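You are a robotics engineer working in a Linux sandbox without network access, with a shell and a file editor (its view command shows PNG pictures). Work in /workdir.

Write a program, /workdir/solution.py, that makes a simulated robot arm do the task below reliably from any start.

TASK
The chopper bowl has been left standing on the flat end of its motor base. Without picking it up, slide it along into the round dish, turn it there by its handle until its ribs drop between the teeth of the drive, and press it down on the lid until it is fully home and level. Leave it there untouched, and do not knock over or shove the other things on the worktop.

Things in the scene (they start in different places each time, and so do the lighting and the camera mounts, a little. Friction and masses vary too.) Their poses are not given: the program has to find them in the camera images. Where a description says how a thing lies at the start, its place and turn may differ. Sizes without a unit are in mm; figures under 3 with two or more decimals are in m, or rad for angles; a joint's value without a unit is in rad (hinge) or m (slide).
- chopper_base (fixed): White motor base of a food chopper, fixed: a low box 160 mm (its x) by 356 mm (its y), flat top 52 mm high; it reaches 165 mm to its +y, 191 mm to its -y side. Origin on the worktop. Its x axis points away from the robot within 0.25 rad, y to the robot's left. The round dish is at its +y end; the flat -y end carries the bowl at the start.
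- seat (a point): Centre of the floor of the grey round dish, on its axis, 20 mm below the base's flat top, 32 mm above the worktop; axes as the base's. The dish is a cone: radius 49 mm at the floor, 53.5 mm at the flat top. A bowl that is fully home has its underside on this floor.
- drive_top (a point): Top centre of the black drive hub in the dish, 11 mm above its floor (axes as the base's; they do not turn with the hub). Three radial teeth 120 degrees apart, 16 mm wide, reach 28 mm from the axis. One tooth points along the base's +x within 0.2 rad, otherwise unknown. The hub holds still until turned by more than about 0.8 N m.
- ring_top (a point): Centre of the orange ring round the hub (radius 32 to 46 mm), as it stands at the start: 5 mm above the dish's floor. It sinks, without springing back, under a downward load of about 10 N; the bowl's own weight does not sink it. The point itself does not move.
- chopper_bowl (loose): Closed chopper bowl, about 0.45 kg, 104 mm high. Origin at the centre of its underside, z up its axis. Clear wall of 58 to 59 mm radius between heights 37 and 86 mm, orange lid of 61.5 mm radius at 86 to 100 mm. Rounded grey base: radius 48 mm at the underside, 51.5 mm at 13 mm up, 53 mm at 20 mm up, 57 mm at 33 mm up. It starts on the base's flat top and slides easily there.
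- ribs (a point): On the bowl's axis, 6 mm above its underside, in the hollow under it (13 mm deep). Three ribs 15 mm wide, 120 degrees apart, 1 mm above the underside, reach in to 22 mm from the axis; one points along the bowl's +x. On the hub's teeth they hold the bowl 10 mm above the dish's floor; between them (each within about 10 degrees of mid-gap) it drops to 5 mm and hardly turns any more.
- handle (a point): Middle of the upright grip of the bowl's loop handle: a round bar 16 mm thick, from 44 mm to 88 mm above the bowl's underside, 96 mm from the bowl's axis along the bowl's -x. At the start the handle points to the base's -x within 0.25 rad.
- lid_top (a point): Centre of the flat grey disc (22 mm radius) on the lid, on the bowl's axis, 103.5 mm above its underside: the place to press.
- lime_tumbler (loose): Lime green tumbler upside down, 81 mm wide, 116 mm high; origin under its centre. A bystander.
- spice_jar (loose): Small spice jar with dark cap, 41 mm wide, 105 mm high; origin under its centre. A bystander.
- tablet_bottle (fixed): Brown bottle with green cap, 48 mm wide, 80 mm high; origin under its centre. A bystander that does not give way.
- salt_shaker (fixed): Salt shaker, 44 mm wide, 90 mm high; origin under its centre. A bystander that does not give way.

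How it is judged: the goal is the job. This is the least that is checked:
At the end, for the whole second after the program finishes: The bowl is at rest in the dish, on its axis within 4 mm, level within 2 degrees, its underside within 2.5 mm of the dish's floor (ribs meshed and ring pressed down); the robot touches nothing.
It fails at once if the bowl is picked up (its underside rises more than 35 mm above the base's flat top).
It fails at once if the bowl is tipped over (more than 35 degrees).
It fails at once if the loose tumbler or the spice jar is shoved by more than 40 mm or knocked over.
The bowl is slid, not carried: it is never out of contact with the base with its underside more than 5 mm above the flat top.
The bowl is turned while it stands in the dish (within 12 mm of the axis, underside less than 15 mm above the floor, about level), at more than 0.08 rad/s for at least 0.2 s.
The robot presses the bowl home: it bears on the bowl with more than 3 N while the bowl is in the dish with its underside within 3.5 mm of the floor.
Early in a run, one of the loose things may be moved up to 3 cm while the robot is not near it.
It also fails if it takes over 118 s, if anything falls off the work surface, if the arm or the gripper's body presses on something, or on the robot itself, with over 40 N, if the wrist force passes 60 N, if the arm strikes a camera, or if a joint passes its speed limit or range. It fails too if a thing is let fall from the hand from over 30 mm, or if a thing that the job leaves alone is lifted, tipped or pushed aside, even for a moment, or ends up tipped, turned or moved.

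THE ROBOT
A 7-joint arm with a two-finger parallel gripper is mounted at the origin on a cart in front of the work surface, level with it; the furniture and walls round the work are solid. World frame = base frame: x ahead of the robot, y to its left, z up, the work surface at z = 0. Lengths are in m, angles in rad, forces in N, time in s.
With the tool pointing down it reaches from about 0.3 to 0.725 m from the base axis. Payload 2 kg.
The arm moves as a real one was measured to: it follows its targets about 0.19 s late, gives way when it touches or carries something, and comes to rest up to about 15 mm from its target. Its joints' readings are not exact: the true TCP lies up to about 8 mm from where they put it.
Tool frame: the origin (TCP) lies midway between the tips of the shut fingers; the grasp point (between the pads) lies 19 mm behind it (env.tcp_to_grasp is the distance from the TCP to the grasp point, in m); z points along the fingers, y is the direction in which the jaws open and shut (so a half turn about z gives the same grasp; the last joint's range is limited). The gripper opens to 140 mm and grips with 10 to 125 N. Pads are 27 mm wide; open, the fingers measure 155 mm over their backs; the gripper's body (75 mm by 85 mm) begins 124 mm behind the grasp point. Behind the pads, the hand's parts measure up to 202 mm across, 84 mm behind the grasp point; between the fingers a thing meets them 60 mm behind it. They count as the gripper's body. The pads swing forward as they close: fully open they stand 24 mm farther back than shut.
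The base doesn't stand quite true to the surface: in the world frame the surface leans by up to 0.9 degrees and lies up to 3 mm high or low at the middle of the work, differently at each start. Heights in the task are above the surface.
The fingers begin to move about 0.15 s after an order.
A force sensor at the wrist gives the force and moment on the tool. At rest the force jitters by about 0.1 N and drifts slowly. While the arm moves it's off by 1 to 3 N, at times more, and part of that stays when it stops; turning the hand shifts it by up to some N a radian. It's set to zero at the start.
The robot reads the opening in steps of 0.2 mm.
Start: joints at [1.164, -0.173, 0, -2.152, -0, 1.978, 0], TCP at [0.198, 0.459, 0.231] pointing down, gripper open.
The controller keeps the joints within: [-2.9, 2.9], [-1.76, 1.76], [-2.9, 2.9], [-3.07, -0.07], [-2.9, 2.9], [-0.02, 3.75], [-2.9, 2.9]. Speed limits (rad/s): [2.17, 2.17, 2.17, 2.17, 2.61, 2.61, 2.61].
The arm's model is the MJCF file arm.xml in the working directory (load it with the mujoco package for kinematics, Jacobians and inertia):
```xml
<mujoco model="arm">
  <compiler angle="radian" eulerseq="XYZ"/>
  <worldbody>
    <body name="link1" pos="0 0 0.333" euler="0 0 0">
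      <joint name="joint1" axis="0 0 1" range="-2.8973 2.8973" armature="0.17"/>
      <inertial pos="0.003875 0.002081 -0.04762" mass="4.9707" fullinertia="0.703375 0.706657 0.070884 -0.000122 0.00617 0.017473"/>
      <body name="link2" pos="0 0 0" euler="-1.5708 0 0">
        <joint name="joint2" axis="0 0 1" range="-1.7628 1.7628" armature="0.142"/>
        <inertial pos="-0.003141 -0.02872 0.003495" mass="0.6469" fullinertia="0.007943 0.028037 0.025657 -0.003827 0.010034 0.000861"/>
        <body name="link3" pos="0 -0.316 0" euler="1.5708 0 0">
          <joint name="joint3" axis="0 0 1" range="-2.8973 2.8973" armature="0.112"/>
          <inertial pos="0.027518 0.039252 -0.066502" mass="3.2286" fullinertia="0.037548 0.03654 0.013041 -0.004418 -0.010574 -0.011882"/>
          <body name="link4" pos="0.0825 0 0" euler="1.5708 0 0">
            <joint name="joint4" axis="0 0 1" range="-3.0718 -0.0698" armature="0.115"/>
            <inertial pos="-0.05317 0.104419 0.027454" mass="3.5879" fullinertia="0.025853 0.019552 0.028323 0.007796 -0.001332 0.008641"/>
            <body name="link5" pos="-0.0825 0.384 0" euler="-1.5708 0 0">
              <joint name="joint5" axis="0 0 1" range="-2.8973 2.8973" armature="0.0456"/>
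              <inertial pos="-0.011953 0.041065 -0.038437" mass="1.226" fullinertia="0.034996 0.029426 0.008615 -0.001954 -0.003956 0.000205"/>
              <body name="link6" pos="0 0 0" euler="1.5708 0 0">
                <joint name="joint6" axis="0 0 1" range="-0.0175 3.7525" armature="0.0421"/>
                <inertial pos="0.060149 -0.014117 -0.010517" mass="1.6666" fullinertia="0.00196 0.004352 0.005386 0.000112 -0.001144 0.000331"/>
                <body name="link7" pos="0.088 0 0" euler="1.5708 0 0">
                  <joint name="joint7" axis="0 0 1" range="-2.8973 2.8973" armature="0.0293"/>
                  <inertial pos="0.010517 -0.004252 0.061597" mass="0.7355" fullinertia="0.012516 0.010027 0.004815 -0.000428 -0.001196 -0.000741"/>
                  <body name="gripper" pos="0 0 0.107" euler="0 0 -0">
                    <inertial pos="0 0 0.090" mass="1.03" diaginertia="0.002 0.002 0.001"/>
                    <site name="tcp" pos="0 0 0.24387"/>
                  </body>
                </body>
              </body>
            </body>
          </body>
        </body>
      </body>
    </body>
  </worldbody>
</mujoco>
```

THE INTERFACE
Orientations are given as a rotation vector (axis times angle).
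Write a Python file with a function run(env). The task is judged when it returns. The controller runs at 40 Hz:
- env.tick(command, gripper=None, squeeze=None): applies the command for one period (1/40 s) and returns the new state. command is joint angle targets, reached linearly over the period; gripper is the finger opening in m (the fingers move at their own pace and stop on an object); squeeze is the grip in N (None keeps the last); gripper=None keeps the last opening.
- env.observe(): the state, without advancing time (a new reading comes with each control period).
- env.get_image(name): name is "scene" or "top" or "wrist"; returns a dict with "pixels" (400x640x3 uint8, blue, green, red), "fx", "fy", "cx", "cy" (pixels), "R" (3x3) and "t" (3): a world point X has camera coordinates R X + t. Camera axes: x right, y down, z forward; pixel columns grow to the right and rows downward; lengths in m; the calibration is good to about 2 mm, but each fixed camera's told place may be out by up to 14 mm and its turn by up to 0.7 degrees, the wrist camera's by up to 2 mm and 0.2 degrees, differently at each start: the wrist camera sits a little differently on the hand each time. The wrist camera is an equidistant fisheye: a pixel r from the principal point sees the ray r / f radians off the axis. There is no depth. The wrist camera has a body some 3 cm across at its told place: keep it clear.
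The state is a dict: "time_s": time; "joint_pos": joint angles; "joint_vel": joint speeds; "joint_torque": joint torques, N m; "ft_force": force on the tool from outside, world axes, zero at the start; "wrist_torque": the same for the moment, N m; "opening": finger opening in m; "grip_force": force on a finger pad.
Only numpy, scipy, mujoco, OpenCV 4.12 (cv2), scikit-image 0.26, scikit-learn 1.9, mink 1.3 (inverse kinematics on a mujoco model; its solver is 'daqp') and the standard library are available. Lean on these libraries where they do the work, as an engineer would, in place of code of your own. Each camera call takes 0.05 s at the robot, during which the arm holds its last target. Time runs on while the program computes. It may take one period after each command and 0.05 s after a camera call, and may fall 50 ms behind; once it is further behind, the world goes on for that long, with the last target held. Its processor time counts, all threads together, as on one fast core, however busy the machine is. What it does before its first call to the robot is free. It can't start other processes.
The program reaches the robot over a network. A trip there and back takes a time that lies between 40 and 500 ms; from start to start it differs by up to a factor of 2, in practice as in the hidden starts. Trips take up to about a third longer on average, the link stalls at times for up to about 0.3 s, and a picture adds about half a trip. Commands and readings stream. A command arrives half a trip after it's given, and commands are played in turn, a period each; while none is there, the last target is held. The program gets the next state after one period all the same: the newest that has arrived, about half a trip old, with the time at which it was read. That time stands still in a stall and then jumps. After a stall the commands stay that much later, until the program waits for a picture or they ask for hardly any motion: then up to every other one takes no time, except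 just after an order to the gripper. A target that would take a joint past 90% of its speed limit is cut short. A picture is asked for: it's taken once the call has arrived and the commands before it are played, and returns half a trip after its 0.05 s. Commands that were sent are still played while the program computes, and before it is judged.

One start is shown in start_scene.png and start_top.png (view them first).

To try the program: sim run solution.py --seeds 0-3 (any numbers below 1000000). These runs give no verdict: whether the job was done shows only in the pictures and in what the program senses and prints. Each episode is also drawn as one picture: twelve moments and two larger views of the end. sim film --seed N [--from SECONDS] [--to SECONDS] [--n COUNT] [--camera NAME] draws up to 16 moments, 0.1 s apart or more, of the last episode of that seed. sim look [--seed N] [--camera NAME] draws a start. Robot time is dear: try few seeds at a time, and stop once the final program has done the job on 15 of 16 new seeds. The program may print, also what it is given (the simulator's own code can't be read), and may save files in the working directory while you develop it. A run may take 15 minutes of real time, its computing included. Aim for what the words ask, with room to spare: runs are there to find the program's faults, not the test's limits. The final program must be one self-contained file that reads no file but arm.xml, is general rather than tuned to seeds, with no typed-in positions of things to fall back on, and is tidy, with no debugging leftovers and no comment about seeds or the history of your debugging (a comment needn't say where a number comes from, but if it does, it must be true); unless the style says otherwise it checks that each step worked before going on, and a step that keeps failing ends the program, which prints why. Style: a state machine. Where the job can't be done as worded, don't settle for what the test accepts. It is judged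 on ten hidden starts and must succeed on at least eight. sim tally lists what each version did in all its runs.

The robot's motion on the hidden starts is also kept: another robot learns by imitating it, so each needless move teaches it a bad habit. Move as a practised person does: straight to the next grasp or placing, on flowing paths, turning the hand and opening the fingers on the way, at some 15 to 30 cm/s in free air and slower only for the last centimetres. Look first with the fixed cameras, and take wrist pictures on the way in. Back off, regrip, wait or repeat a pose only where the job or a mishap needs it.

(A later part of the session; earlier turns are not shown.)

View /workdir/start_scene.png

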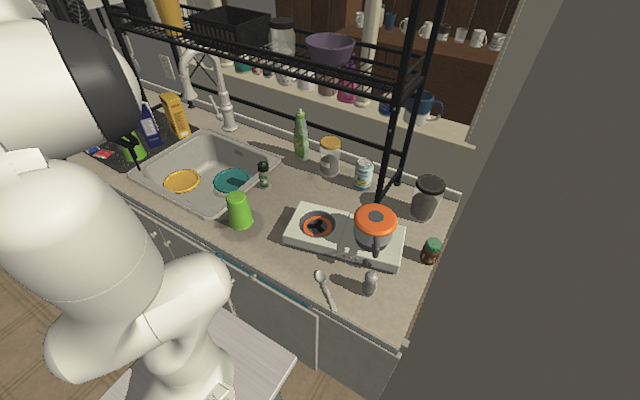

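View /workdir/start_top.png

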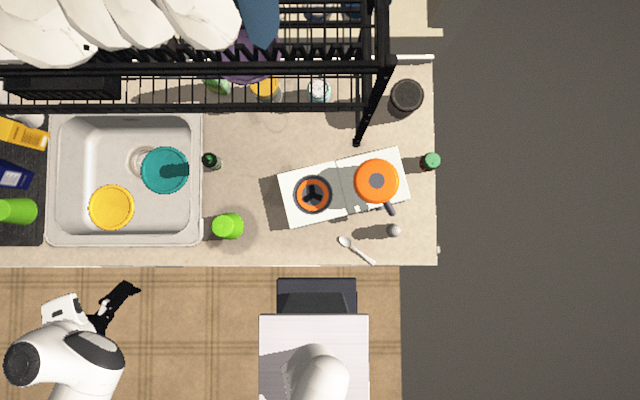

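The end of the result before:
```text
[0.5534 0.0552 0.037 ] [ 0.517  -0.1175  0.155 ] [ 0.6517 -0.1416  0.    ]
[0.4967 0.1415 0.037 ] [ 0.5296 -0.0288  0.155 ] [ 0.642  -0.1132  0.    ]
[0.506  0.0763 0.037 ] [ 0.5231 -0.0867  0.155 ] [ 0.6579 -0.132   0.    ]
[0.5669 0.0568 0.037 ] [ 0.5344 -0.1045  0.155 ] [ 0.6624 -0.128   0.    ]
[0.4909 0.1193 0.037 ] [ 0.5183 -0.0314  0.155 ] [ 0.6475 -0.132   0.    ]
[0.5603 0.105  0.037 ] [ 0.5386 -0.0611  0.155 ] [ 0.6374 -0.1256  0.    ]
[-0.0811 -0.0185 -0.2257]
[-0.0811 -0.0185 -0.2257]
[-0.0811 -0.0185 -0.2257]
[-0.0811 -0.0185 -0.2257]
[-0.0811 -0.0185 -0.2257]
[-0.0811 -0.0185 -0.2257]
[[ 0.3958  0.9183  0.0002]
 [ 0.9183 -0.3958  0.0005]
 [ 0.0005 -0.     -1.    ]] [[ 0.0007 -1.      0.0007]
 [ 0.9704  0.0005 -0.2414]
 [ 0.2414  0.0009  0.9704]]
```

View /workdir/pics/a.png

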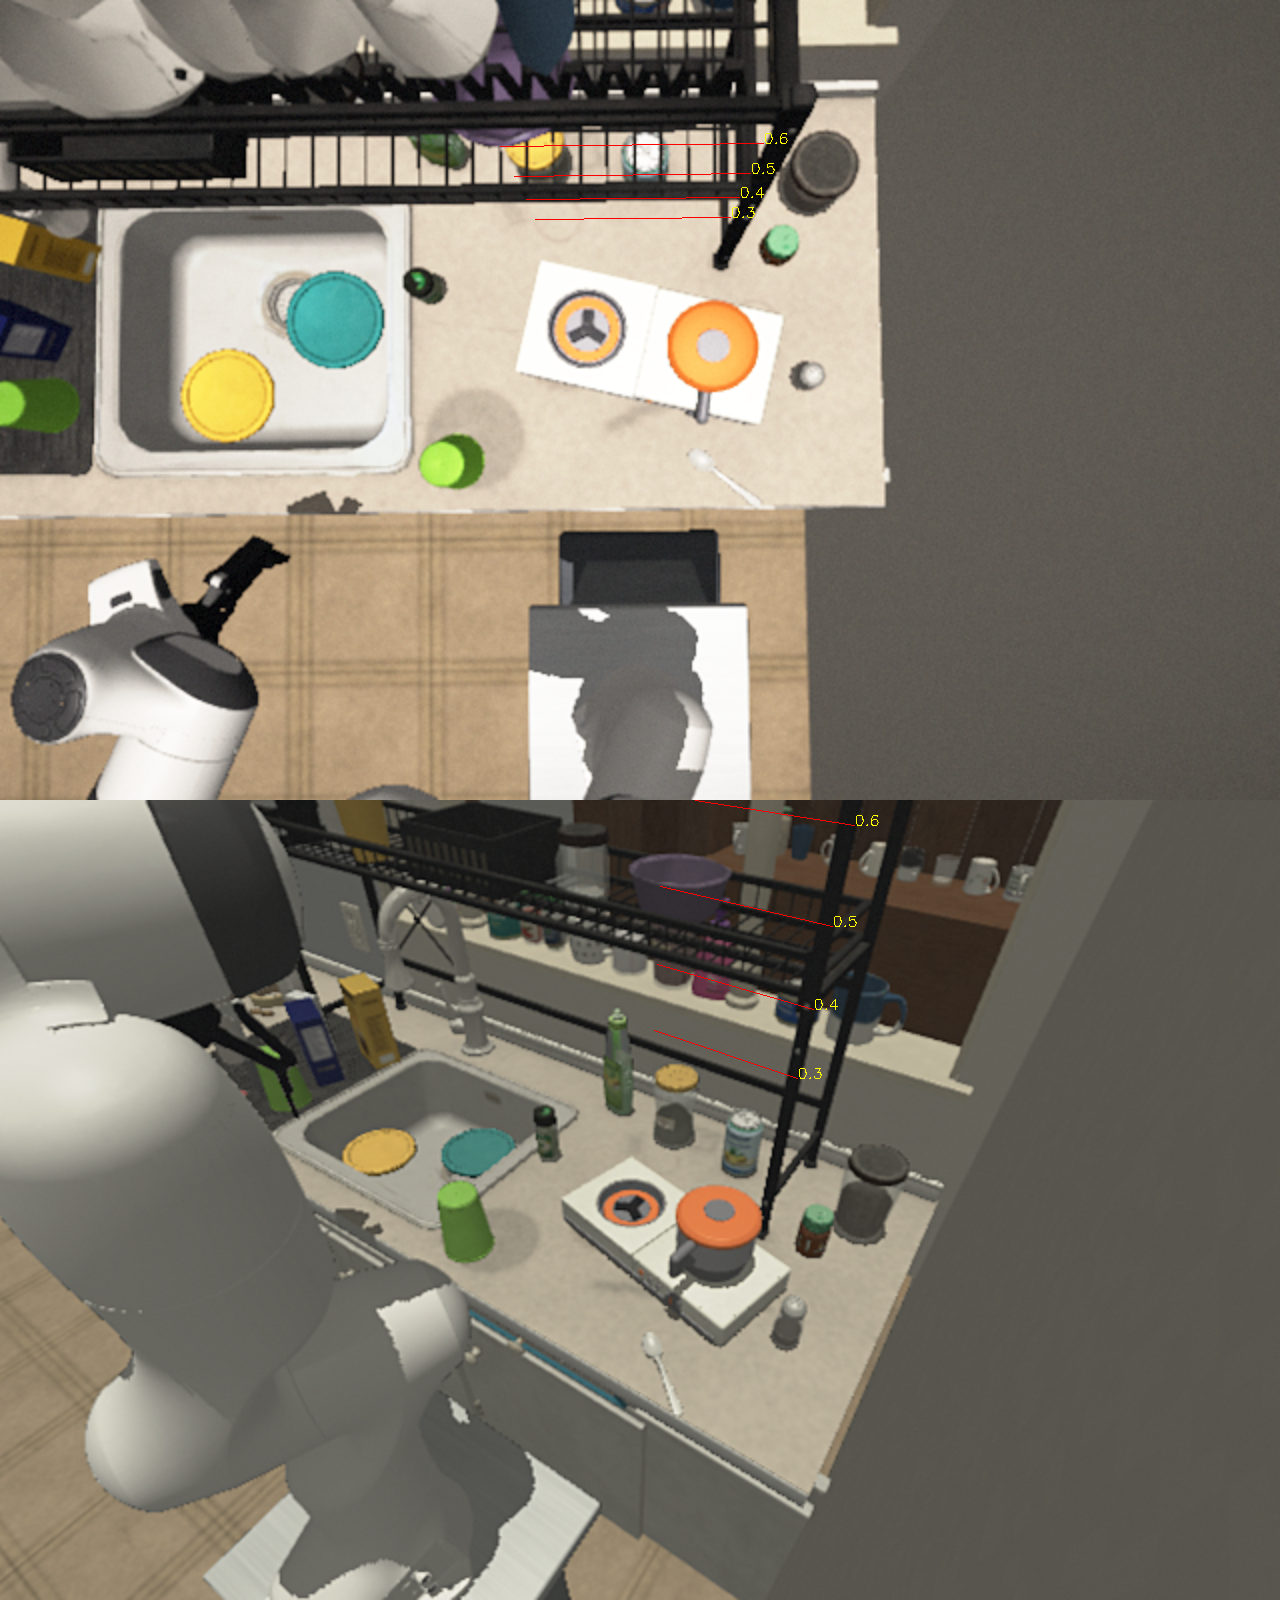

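```bash
cd /workdir; cat > ex1.py <<'E'
import pickle, numpy as np, mujoco, mink
from scipy.spatial.transform import Rotation as Rot
m=mujoco.MjModel.from_xml_path('arm.xml')
cfg=mink.Configuration(m)
ft=mink.FrameTask('tcp','site',1.0,0.5); pt=mink.PostureTask(m,cost=np.array([0,0,.02,0,0,0,0]))
pt.set_target(np.zeros(7))
def ori(yaw,tilt=0): return (Rot.from_euler('y',-tilt)*Rot.from_euler('z',yaw)*Rot.from_euler('x',np.pi)).as_matrix()
def ik(p,R):
    ft.set_target(mink.SE3.from_rotation_and_translation(mink.SO3.from_matrix(R),p))
    for _ in range(3): cfg.integrate_inplace(mink.solve_ik(cfg,[ft,pt],1.0,'daqp',1e-6,limits=[]),1.0)
    return cfg.q.copy()
def run(env):
    s=env.observe(); cfg.update(s['joint_pos']); log=[];ims=[]
    cur=np.r_[cfg.get_transform_frame_to_world('tcp','site').translation(),1.164,0]
    def go(x,T,g=None,hold=.8,pic=False):
        nonlocal cur
        x=np.array(x,float);n=int(T*40)
        for i in range(1,n+int(hold*40)+1):
            u=min(1,i/n);u=u**3*(10-15*u+6*u*u);y=cur+(x-cur)*u
            q=ik(y[:3],ori(*y[3:]));log.append((q,env.tick(q,g),y))
        cur=x
        if pic: ims.append((env.get_image('wrist'),env.observe(),x))
    go([.46,.08,.24,.5,0],2.5,.14,pic=True)
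    go([.46,.08,.24,.5,0],.1,.05,pic=True)
    go([.47,-.02,.23,0,0],1.5,.05,pic=True)
    go([.47,-.02,.23,0,0],.1,.14,pic=True)
    go([.43,-.10,.20,-.15,0],1.5,.14,pic=True)
    go([.43,-.10,.20,-.15,0],.1,.05,pic=True)
    go([.43,-.10,.17,-.15,0],1.,.016,pic=True)
    go([.46,.07,.17,-.15,0],3.,hold=1.5,pic=True)
    go([.46,.07,.16,-.15,0],1.5)
    go([.51,-.02,.18,.9,0],3.,hold=1.5,pic=True)
    go([.54,.06,.22,.9,.2],1.5,0,hold=1.5,pic=True)
    go([.54,.06,.15,.9,.2],3,0,hold=1.5,pic=True)
    go([.45,.06,.2,.9,.0],1.5,0,hold=1.5,pic=True)
    pickle.dump((log,ims),open('data/ex1.pkl','wb'))
E
sim run ex1.py --seeds 0; cat > v.py <<'E'
import pickle,cv2,numpy as np
log,ims=pickle.load(open('data/ex1.pkl','rb'))
I=[i[0]['pixels'] for i in ims]
cv2.imwrite('pics/a.png',np.vstack([np.hstack(I[i:i+3]) for i in range(0,12,3)]))
E
python v.py; ls pics; python -c "import matplotlib"
```

View /workdir/pics/a.png

```text
seed 0: ran (44.98 s)
  peaks (forces smoothed over 0.04 s; joint_speed as a share of its limit): {'wrist_N': 0.93, 'joint_speed': 0.36}
seed 0 drawn, picture: /workdir/pics/film_7_0.png
1 run
a.png
film_7_0.png
m_scene.png
m_top.png
m_wrist.png
Traceback (most recent call last):
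  File "<string>", line 1, in <module>
    import matplotlib
ModuleNotFoundError: No module named 'matplotlib'
```

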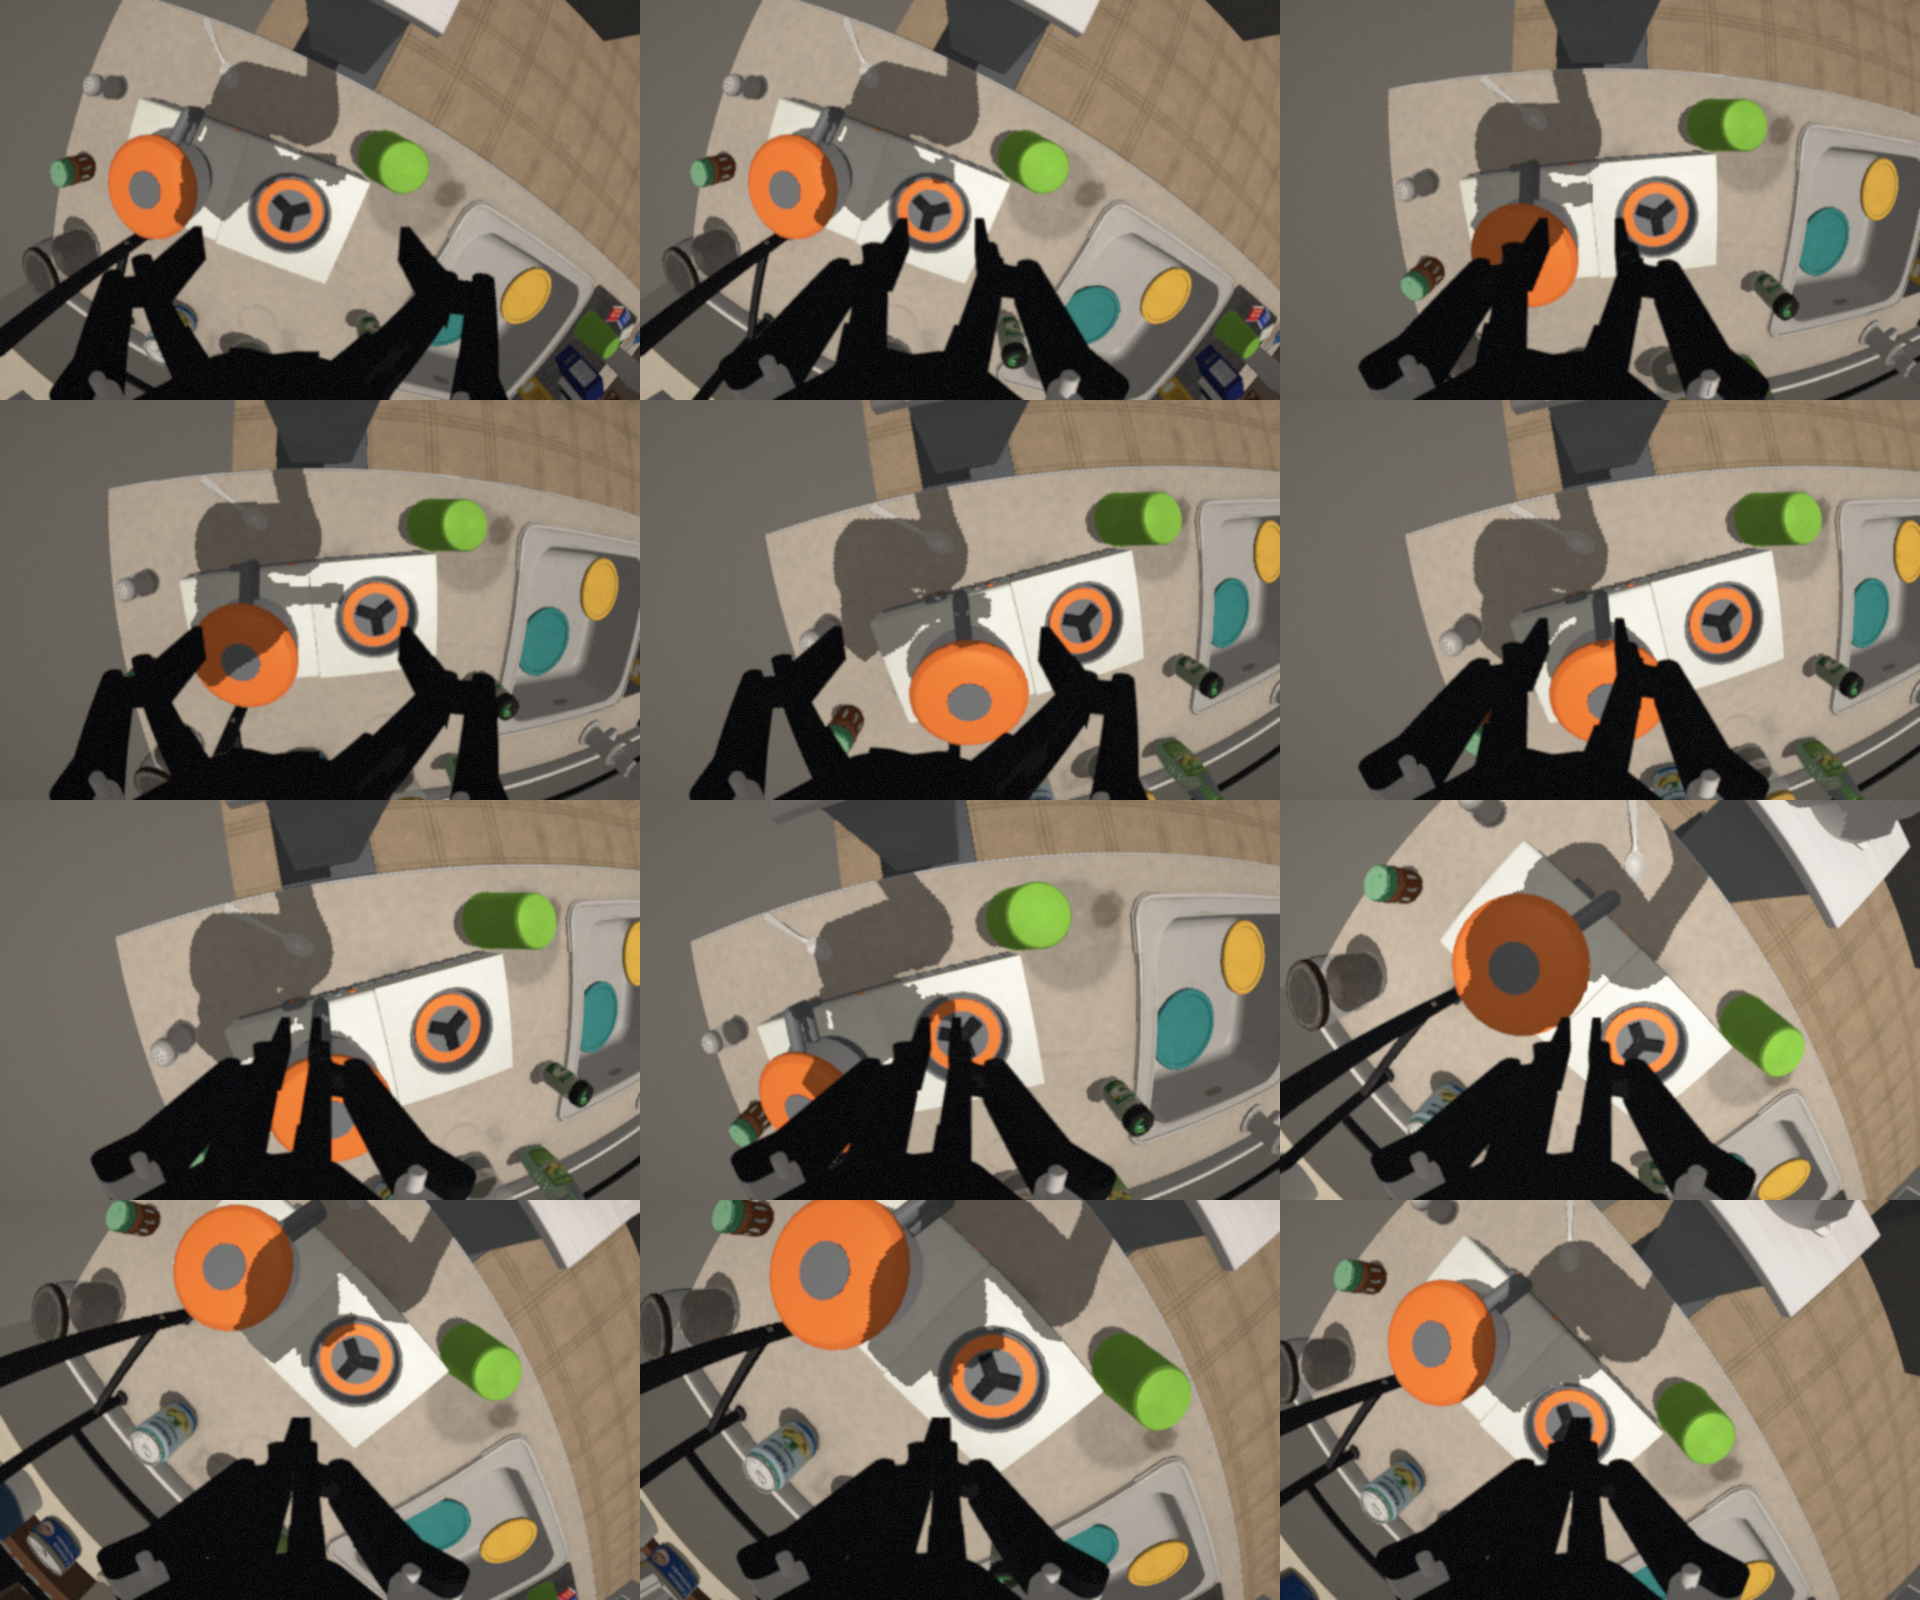

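```bash
cd /workdir; cat > pl.py <<'E'
import cv2,numpy as np
COL=[(0,0,220),(0,150,0),(220,0,0),(0,150,200),(180,0,180),(150,150,0),(0,0,0)]
def plot(t,panels,fn,W=1800,H=230,marks=()):
    out=[]
    for name,Y in panels:
        Y=np.asarray(Y,float).reshape(len(t),-1);im=np.full((H,W,3),255,np.uint8)
        lo,hi=np.nanmin(Y),np.nanmax(Y)+1e-9
        X=lambda a:(60+(a-t[0])/(t[-1]-t[0])*(W-70));V=lambda a:H-12-(a-lo)/(hi-lo)*(H-24)
        st=10**np.floor(np.log10((hi-lo)/2));st*=2 if (hi-lo)/st>10 else 1
        for v in np.arange(np.ceil(lo/st)*st,hi,st):
            cv2.line(im,(60,int(V(v))),(W,int(V(v))),(215,)*3);cv2.putText(im,'%.4g'%round(v,6),(2,int(V(v))+4),0,.4,(0,0,0))
        for s in range(int(t[0])+1,int(t[-1])+1):
            cv2.line(im,(int(X(s)),0),(int(X(s)),H),(225,)*3);cv2.putText(im,str(s),(int(X(s)),H-2),0,.35,(0,0,0))
        for s,l in marks:
            cv2.line(im,(int(X(s)),0),(int(X(s)),H),(90,)*3);cv2.putText(im,l,(int(X(s))+2,24),0,.4,(0,0,0))
        for k in range(Y.shape[1]):
            cv2.polylines(im,[np.c_[X(np.asarray(t)),V(np.nan_to_num(Y[:,k]))].astype(np.int32)],False,COL[k%7],1,cv2.LINE_AA)
        cv2.putText(im,name,(70,12),0,.5,(0,0,0));cv2.line(im,(0,H-1),(W,H-1),(0,0,0));out.append(im)
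    cv2.imwrite(fn,np.vstack(out))
E
cat > an1.py <<'E'
import pickle,numpy as np,mujoco
from pl import plot
from scipy.spatial.transform import Rotation as Rot
np.set_printoptions(precision=4,suppress=True,linewidth=160)
log,ims=pickle.load(open('data/ex1.pkl','rb'))
m=mujoco.MjModel.from_xml_path('arm.xml');d=mujoco.MjData(m)
def fk(q):
    d.qpos[:]=q;mujoco.mj_kinematics(m,d);return d.site_xpos[0].copy(),d.site_xmat[0].reshape(3,3).copy()
def grav(q):
    d.qpos[:]=q;d.qvel[:]=0;mujoco.mj_forward(m,d);return d.qfrc_bias.copy()
C=np.array([l[0] for l in log]);Q=np.array([l[1]['joint_pos'] for l in log]);T=np.array([l[1]['time_s'] for l in log])
print(T[:20],np.diff(T)[95:150])
L=20
Cd=np.vstack([np.repeat(C[:1],L,0),C[:-L]])
t=np.arange(len(T))/40
P=np.array([fk(q)[0] for q in Q]);Pc=np.array([fk(q)[0] for q in C])
plot(t,[('y',np.c_[P[:,1],Pc[:,1]]),('z',np.c_[P[:,2],Pc[:,2]]),('q err',np.clip(C-Q,-.04,.04)),('perr',np.clip((Pc-P)*1e3,-20,20)),('tau-g',[l[1]['joint_torque']-grav(l[1]['joint_pos']) for l in log]),('F',[l[1]['ft_force'] for l in log]),('open',[l[1]['opening'] for l in log])],'pics/a.png')
for im,s,x in ims:
    i=np.argmin(abs(T-s['time_s']));i=max(np.where(T<=s['time_s']-.01)[0]);print(C[i]-s['joint_pos'],(fk(C[i])[0]-fk(s['joint_pos'])[0])*1e3,s['time_s']-T[i])
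E
python an1.py
```

View /workdir/pics/a.png

```text
[0.     0.     0.     0.     0.     0.     0.     0.     0.     0.     0.025  0.05   0.0833 0.1083 0.1333 0.1583 0.175  0.2    0.2167 0.2417] [0.025  0.05   0.0167 0.     0.025  0.025  0.0667 0.025  0.0166 0.0084 0.025  0.025  0.05   0.0166 0.025  0.0167 0.025  0.025  0.0333 0.025  0.025  0.025
 0.0334 0.025  0.0083 0.025  0.0333 0.025  0.0167 0.025  0.0333 0.025  0.025  0.     0.025  0.025  0.8167 0.025  0.025  0.05   0.0333 0.025  0.025  0.025
 0.0167 0.025  0.025  0.0167 0.025  0.025  0.025  0.0166 0.0167 0.025  0.05  ]
[-0.0165  0.0094  0.0142  0.0184 -0.     -0.0098 -0.015 ] [ 3.6781 -1.1212  3.5069] 0.8167
[-0.0165  0.0094  0.0142  0.0183 -0.     -0.0098 -0.015 ] [ 3.6243 -1.1301  3.445 ] 0.7833999999999994
[-0.0137  0.0064  0.0142  0.0088 -0.      0.0089  0.0166] [ 6.2179 -0.6787  1.9126] 0.7832999999999997
[-0.0137  0.0064  0.0142  0.0088 -0.      0.0087  0.0165] [ 6.1669 -0.6756  1.9027] 0.7916999999999987
[-0.018  -0.0313  0.0142 -0.029  -0.      0.0205 -0.0163] [-2.4682 -2.0447  2.1945] 0.7834000000000003
[-0.018  -0.0312  0.0142 -0.0289 -0.      0.0204 -0.0163] [-2.4401 -2.0519  2.2258] 0.7749999999999986
[-0.018  -0.0057  0.0142 -0.0126 -0.      0.0205 -0.0163] [ 1.3182 -2.9995 -1.4487] 0.7749999999999986
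[ 0.0044  0.0106  0.0028  0.0139 -0.      0.0062  0.0208] [6.7206 4.2022 1.9383] 0.8167000000000009
[-0.0111  0.0104  0.0044  0.0238 -0.     -0.0273 -0.0195] [ 0.0622 -3.4901  3.2023] 0.7916999999999987
[ 0.0031 -0.0295  0.0027 -0.0297 -0.0281  0.0209  0.0302] [-2.3966 -3.1637  3.6789] 0.7584000000000017
[ 0.0014 -0.0037  0.0027 -0.0132 -0.0293  0.0235  0.0319] [ 2.0353 -2.0392 -0.9266] 0.8333000000000013
[ 0.0042 -0.014   0.0027  0.0072  0.0088 -0.0272  0.0159] [-4.936   4.7047  7.2987] 0.8083999999999989
```

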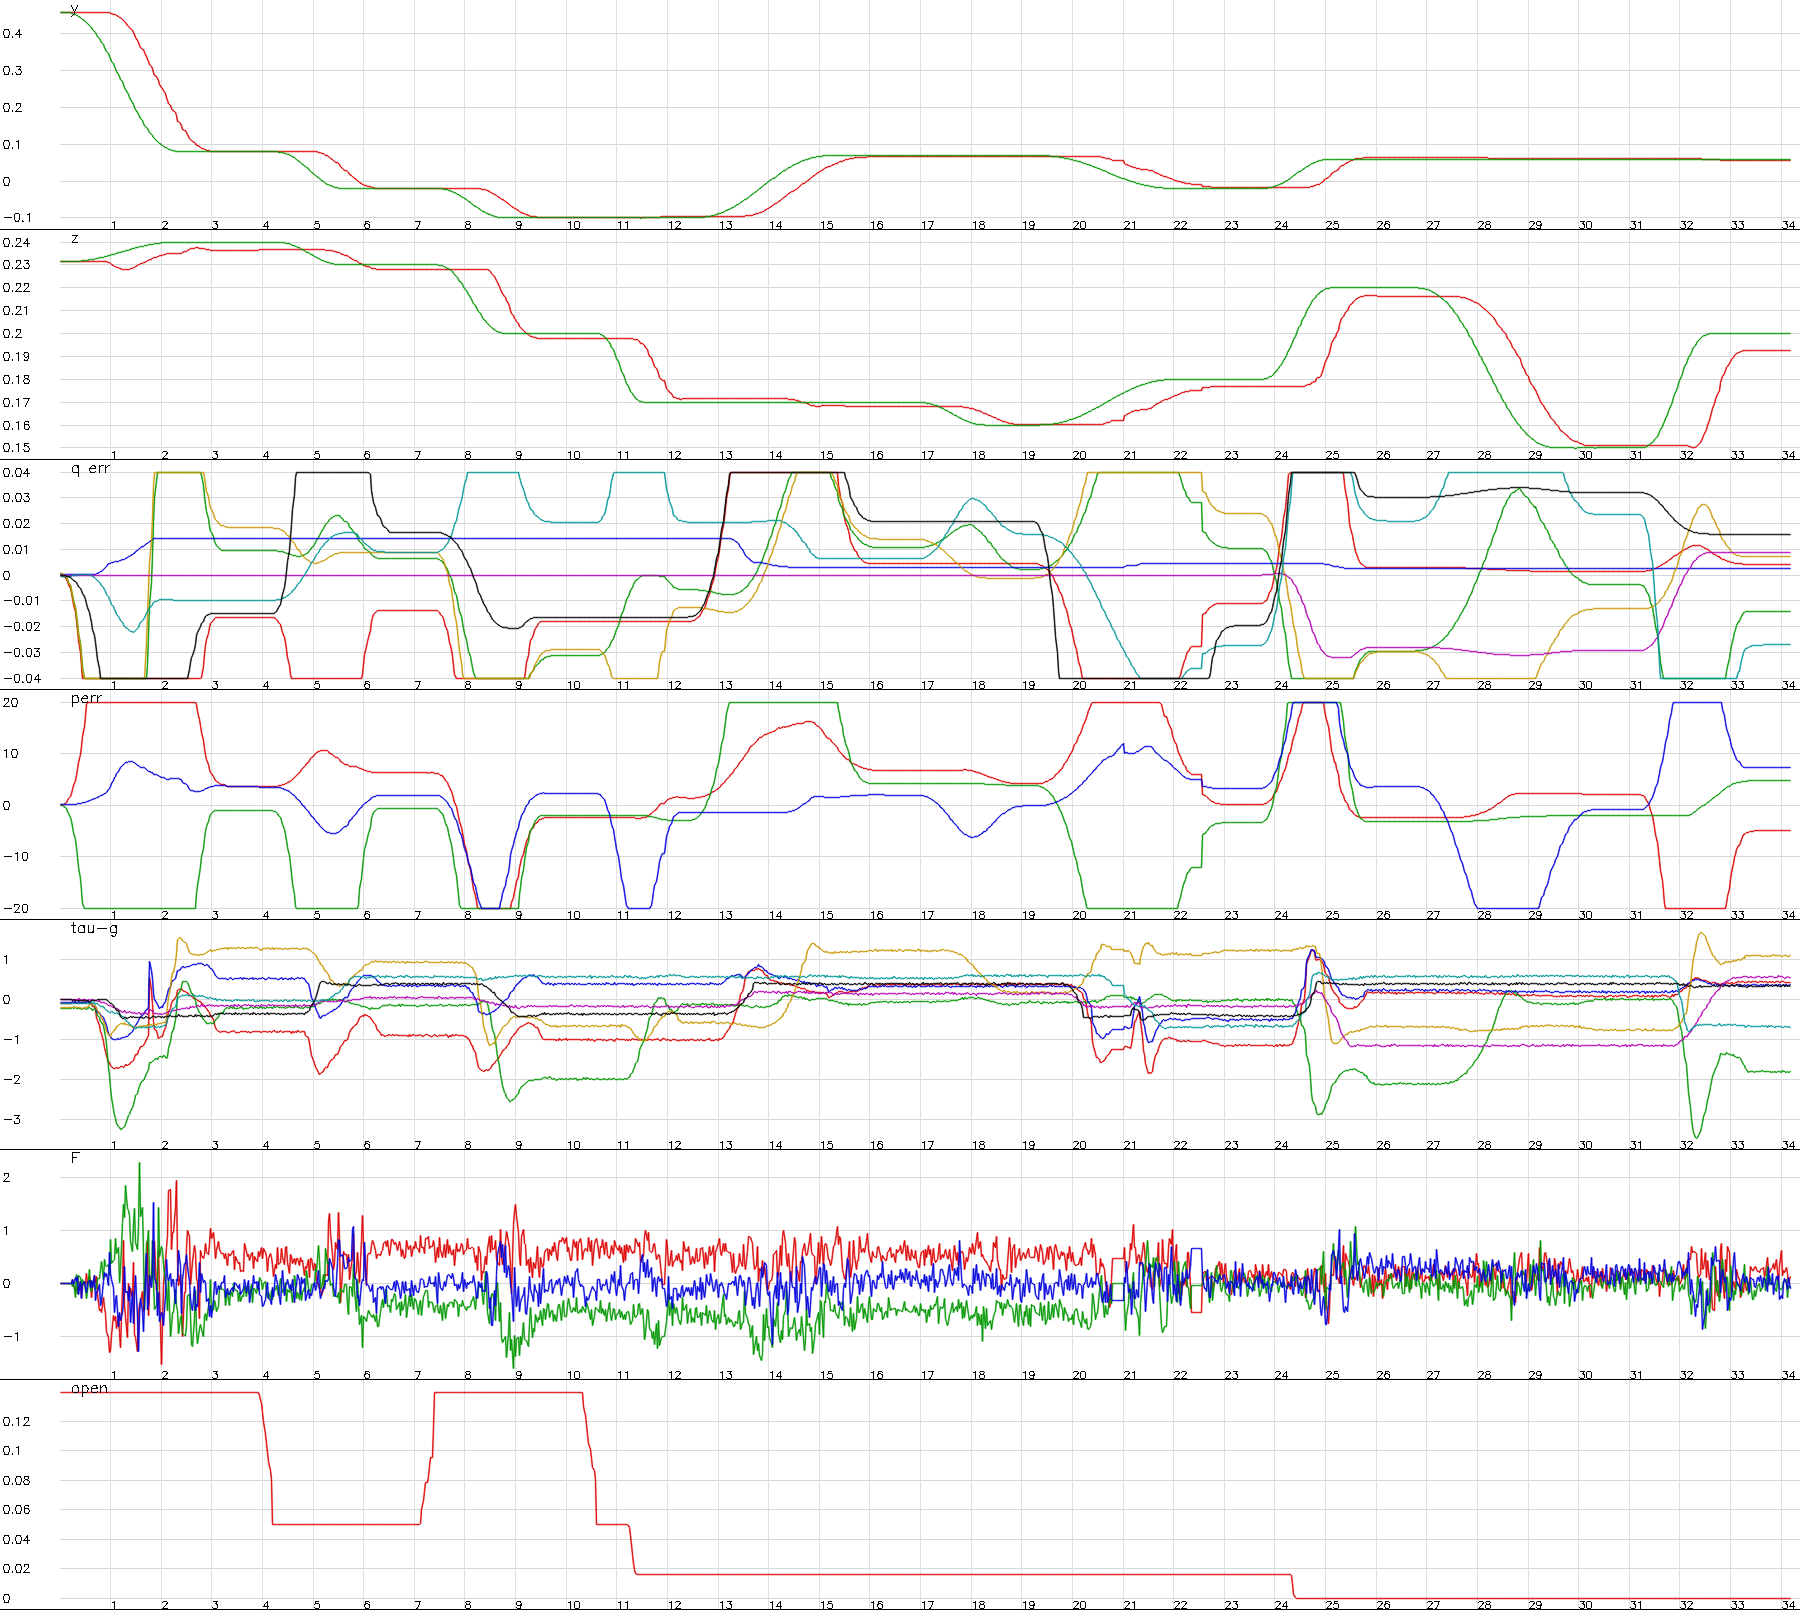

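```bash
cd /workdir; cat > an2.py <<'E'
exec(open('an1.py').read().split('print(T')[0])
V=np.array([l[1]['joint_vel'] for l in log]);TA=np.array([l[1]['joint_torque']-grav(l[1]['joint_pos']) for l in log])
def jac(q):
    d.qpos[:]=q;mujoco.mj_forward(m,d);a=np.zeros((3,7));b=a.copy();mujoco.mj_jacSite(m,d,a,b,0);return np.vstack([a,b]),d.site_xmat[0].reshape(3,3)[:,2].copy()
from scipy.optimize import least_squares
J=[jac(q) for q in Q]
def rows(idx,lag,off):
    A=[];b=[]
    for i in idx:
        j,z=J[i];j=j.copy();j[:3]+=np.cross(j[3:].T,-z*off).T
        e=C[max(0,i-lag)]-Q[i]
        f=lambda e:np.c_[np.diag(e),j[:3].T@j[:3]@e,j[3:].T@j[3:]@e]
        A.append(np.c_[f(e),-f(V[i]),np.eye(7)]);b.append(TA[i])
    return np.vstack(A),np.concatenate(b)
idx=[i for i in range(30,len(T)) if not 800<i<920]
for off in (0,.1,.2,.244,.3):
  for lag in (18,19,20,21):
    A,b=rows(idx,lag,off);x=np.linalg.lstsq(A,b,rcond=None)[0];print(off,lag,np.std(A@x-b).round(3),x.round(1))
st=[i for i in range(30,len(T)) if abs(C[i]-C[i-26]).max()<1e-4]
for off in (0,.1,.2,.244,.3):
    A,b=rows(st,0,off);A=np.c_[A[:,:9],A[:,18:]];x=np.linalg.lstsq(A,b,rcond=None)[0];print(off,np.std(A@x-b).round(3),x.round(2))
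for k in range(7):
    print(k,[np.percentile(TA[(s*V[:,k]>.01)&(s*V[:,k]<.15),k],[25,50,75]).round(2) if ((s*V[:,k]>.01)&(s*V[:,k]<.15)).any() else None for s in(1,-1)])
E
python an2.py
```

```text
0 18 0.268 [39.5 41.6 22.7 28.9 38.8 22.8 17.  91.1 -1.6 10.1  8.2 -3.6  7.1  4.7  5.   3.6 17.5 -0.4 -0.  -0.3  0.1  0.2  0.   0.1 -0. ]
0 19 0.245 [ 44.2  44.1  22.8  30.1  38.3  23.7  17.2 107.4  -1.   10.3   8.5  -4.8   7.6   4.6   4.8   3.3  19.   -0.2  -0.   -0.3   0.2   0.2   0.    0.1  -0.1]
0 20 0.225 [ 48.4  46.3  22.9  31.3  37.8  24.3  17.3 123.9  -0.3  10.2   8.5  -6.7   7.9   4.4   4.5   2.9  19.7  -0.    0.   -0.3   0.2   0.1   0.    0.   -0.1]
0 21 0.212 [ 51.5  48.2  23.   32.3  37.3  24.6  17.2 138.7   0.4   9.6   8.3  -9.4   8.1   3.9   4.    2.6  19.4   0.1   0.   -0.2   0.2   0.1   0.    0.   -0.1]
0.1 18 0.257 [ 34.1  39.3  28.5  26.5  39.5  24.4  16.6 124.8  -0.8   8.9   8.1   6.5   6.4   5.4   5.2   3.5  24.7  -0.1  -0.1  -0.3   0.1   0.2   0.    0.1  -0. ]
0.1 19 0.229 [ 38.1  41.4  29.5  27.1  39.1  25.5  16.6 150.3   0.3   9.1   8.5   5.4   6.7   5.2   5.    3.2  27.4   0.1  -0.1  -0.3   0.1   0.2  -0.    0.1  -0. ]
0.1 20 0.203 [ 41.7  43.2  30.4  27.6  38.5  26.1  16.3 177.9   1.6   8.9   8.6   3.1   7.    4.8   4.7   2.8  29.3   0.4  -0.1  -0.3   0.1   0.1  -0.    0.   -0. ]
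0.1 21 0.183 [ 44.5  44.7  31.4  28.   38.   26.5  15.9 204.6   3.    8.4   8.6  -0.5   7.2   4.1   4.2   2.4  29.7   0.6  -0.   -0.2   0.1   0.1  -0.    0.   -0. ]
0.2 18 0.249 [ 29.3  34.8  34.4  25.6  39.9  25.3  16.1 152.1   0.    7.7   7.4  14.7   5.7   6.5   5.3   3.4  31.    0.1  -0.2  -0.3  -0.    0.2  -0.    0.1  -0. ]
0.2 19 0.218 [ 32.4  36.   36.7  25.9  39.4  26.4  15.9 186.4   1.6   7.8   7.8  14.    6.    6.2   5.1   3.1  34.9   0.5  -0.2  -0.3  -0.    0.2  -0.    0.1  -0. ]
0.2 20 0.186 [ 35.1  36.6  39.1  25.9  38.8  27.   15.3 225.8   3.6   7.6   7.9  11.8   6.1   5.6   4.7   2.7  38.1   0.8  -0.2  -0.2  -0.1   0.1  -0.    0.   -0. ]
0.2 21 0.156 [ 36.9  36.9  41.7  25.6  38.1  27.3  14.5 267.1   5.8   7.1   7.9   7.9   6.2   4.8   4.1   2.3  39.8   1.2  -0.2  -0.2  -0.1   0.1  -0.    0.   -0. ]
0.244 18 0.249 [ 28.2  32.5  36.2  26.1  39.7  25.2  16.  157.4   0.2   7.4   6.9  16.4   5.6   7.1   5.3   3.4  32.4   0.2  -0.2  -0.3  -0.    0.2  -0.    0.1  -0. ]
0.244 19 0.217 [ 31.   33.   39.   26.5  39.3  26.1  15.7 193.1   1.9   7.5   7.2  15.8   5.8   6.7   5.    3.   36.5   0.5  -0.2  -0.3  -0.1   0.2  -0.    0.1  -0. ]
0.244 20 0.185 [ 33.4  33.   42.1  26.5  38.6  26.7  15.  235.    4.1   7.2   7.3  13.7   5.9   6.1   4.5   2.7  39.9   1.   -0.2  -0.2  -0.1   0.1  -0.    0.   -0. ]
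0.244 21 0.155 [ 34.9  32.5  45.5  26.3  37.8  26.7  14.  279.7   6.6   6.7   7.2   9.9   5.9   5.2   3.9   2.2  41.8   1.4  -0.2  -0.2  -0.2   0.1  -0.    0.   -0. ]
0.3 18 0.252 [ 28.1  29.6  37.4  27.6  39.2  24.5  16.  155.5   0.3   7.3   6.2  16.2   5.7   7.7   5.1   3.4  32.4   0.2  -0.2  -0.3  -0.1   0.3  -0.    0.1  -0. ]
0.3 19 0.222 [ 30.9  29.6  40.6  28.4  38.7  25.2  15.7 189.8   2.    7.4   6.4  15.5   5.9   7.4   4.7   3.   36.1   0.6  -0.2  -0.3  -0.1   0.2  -0.    0.1  -0. ]
0.3 20 0.192 [ 33.2  28.8  44.1  28.8  37.9  25.4  14.9 229.9   4.2   7.1   6.4  13.5   6.    6.8   4.2   2.6  39.2   1.   -0.2  -0.2  -0.2   0.2  -0.    0.   -0. ]
0.3 21 0.166 [ 34.5  27.5  47.9  29.   37.   25.1  13.9 272.7   6.8   6.6   6.2   9.7   5.9   6.    3.5   2.2  40.8   1.4  -0.2  -0.2  -0.2   0.1   0.    0.   -0. ]
0 0.172 [ 51.03  52.93  31.26  33.77  38.23  26.41  18.86 143.57  -2.28   0.01  -0.29   0.07   0.18  -0.01   0.05  -0.04]
0.1 0.132 [ 46.6   47.8   37.14  28.4   37.56  26.9   15.65 246.57   3.8   -0.04  -0.17   0.01   0.05  -0.01   0.01  -0.03]
0.2 0.058 [ 39.63  34.58  48.27  23.57  36.04  25.99  11.07 381.79  12.48  -0.15  -0.03  -0.16  -0.09  -0.    -0.04  -0.01]
0.244 0.036 [ 37.15  27.19  53.19  23.88  35.19  24.7    9.76 414.61  14.95  -0.22   0.    -0.25  -0.11   0.    -0.05  -0.01]
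0.3 0.08 [ 36.74  20.88  55.82  27.66  34.51  22.73  10.11 391.96  14.3   -0.27  -0.03  -0.33  -0.06   0.01  -0.03  -0.01]
0 [array([0.18, 0.31, 0.73]), array([-1.47, -1.05, -0.76])]
1 [array([-0.1 , -0.03,  0.04]), array([-2.52, -2.01, -1.75])]
2 [array([0.59, 0.63, 0.66]), array([-0.71, -0.5 , -0.35])]
3 [array([1.14, 1.2 , 1.27]), array([-0.78, -0.7 , -0.63])]
4 [None, array([-1.17, -1.16, -1.15])]
5 [array([0.57, 0.59, 0.6 ]), array([-0.7 , -0.69, -0.67])]
6 [array([0.38, 0.4 , 0.41]), array([-0.43, -0.41, -0.39])]
```

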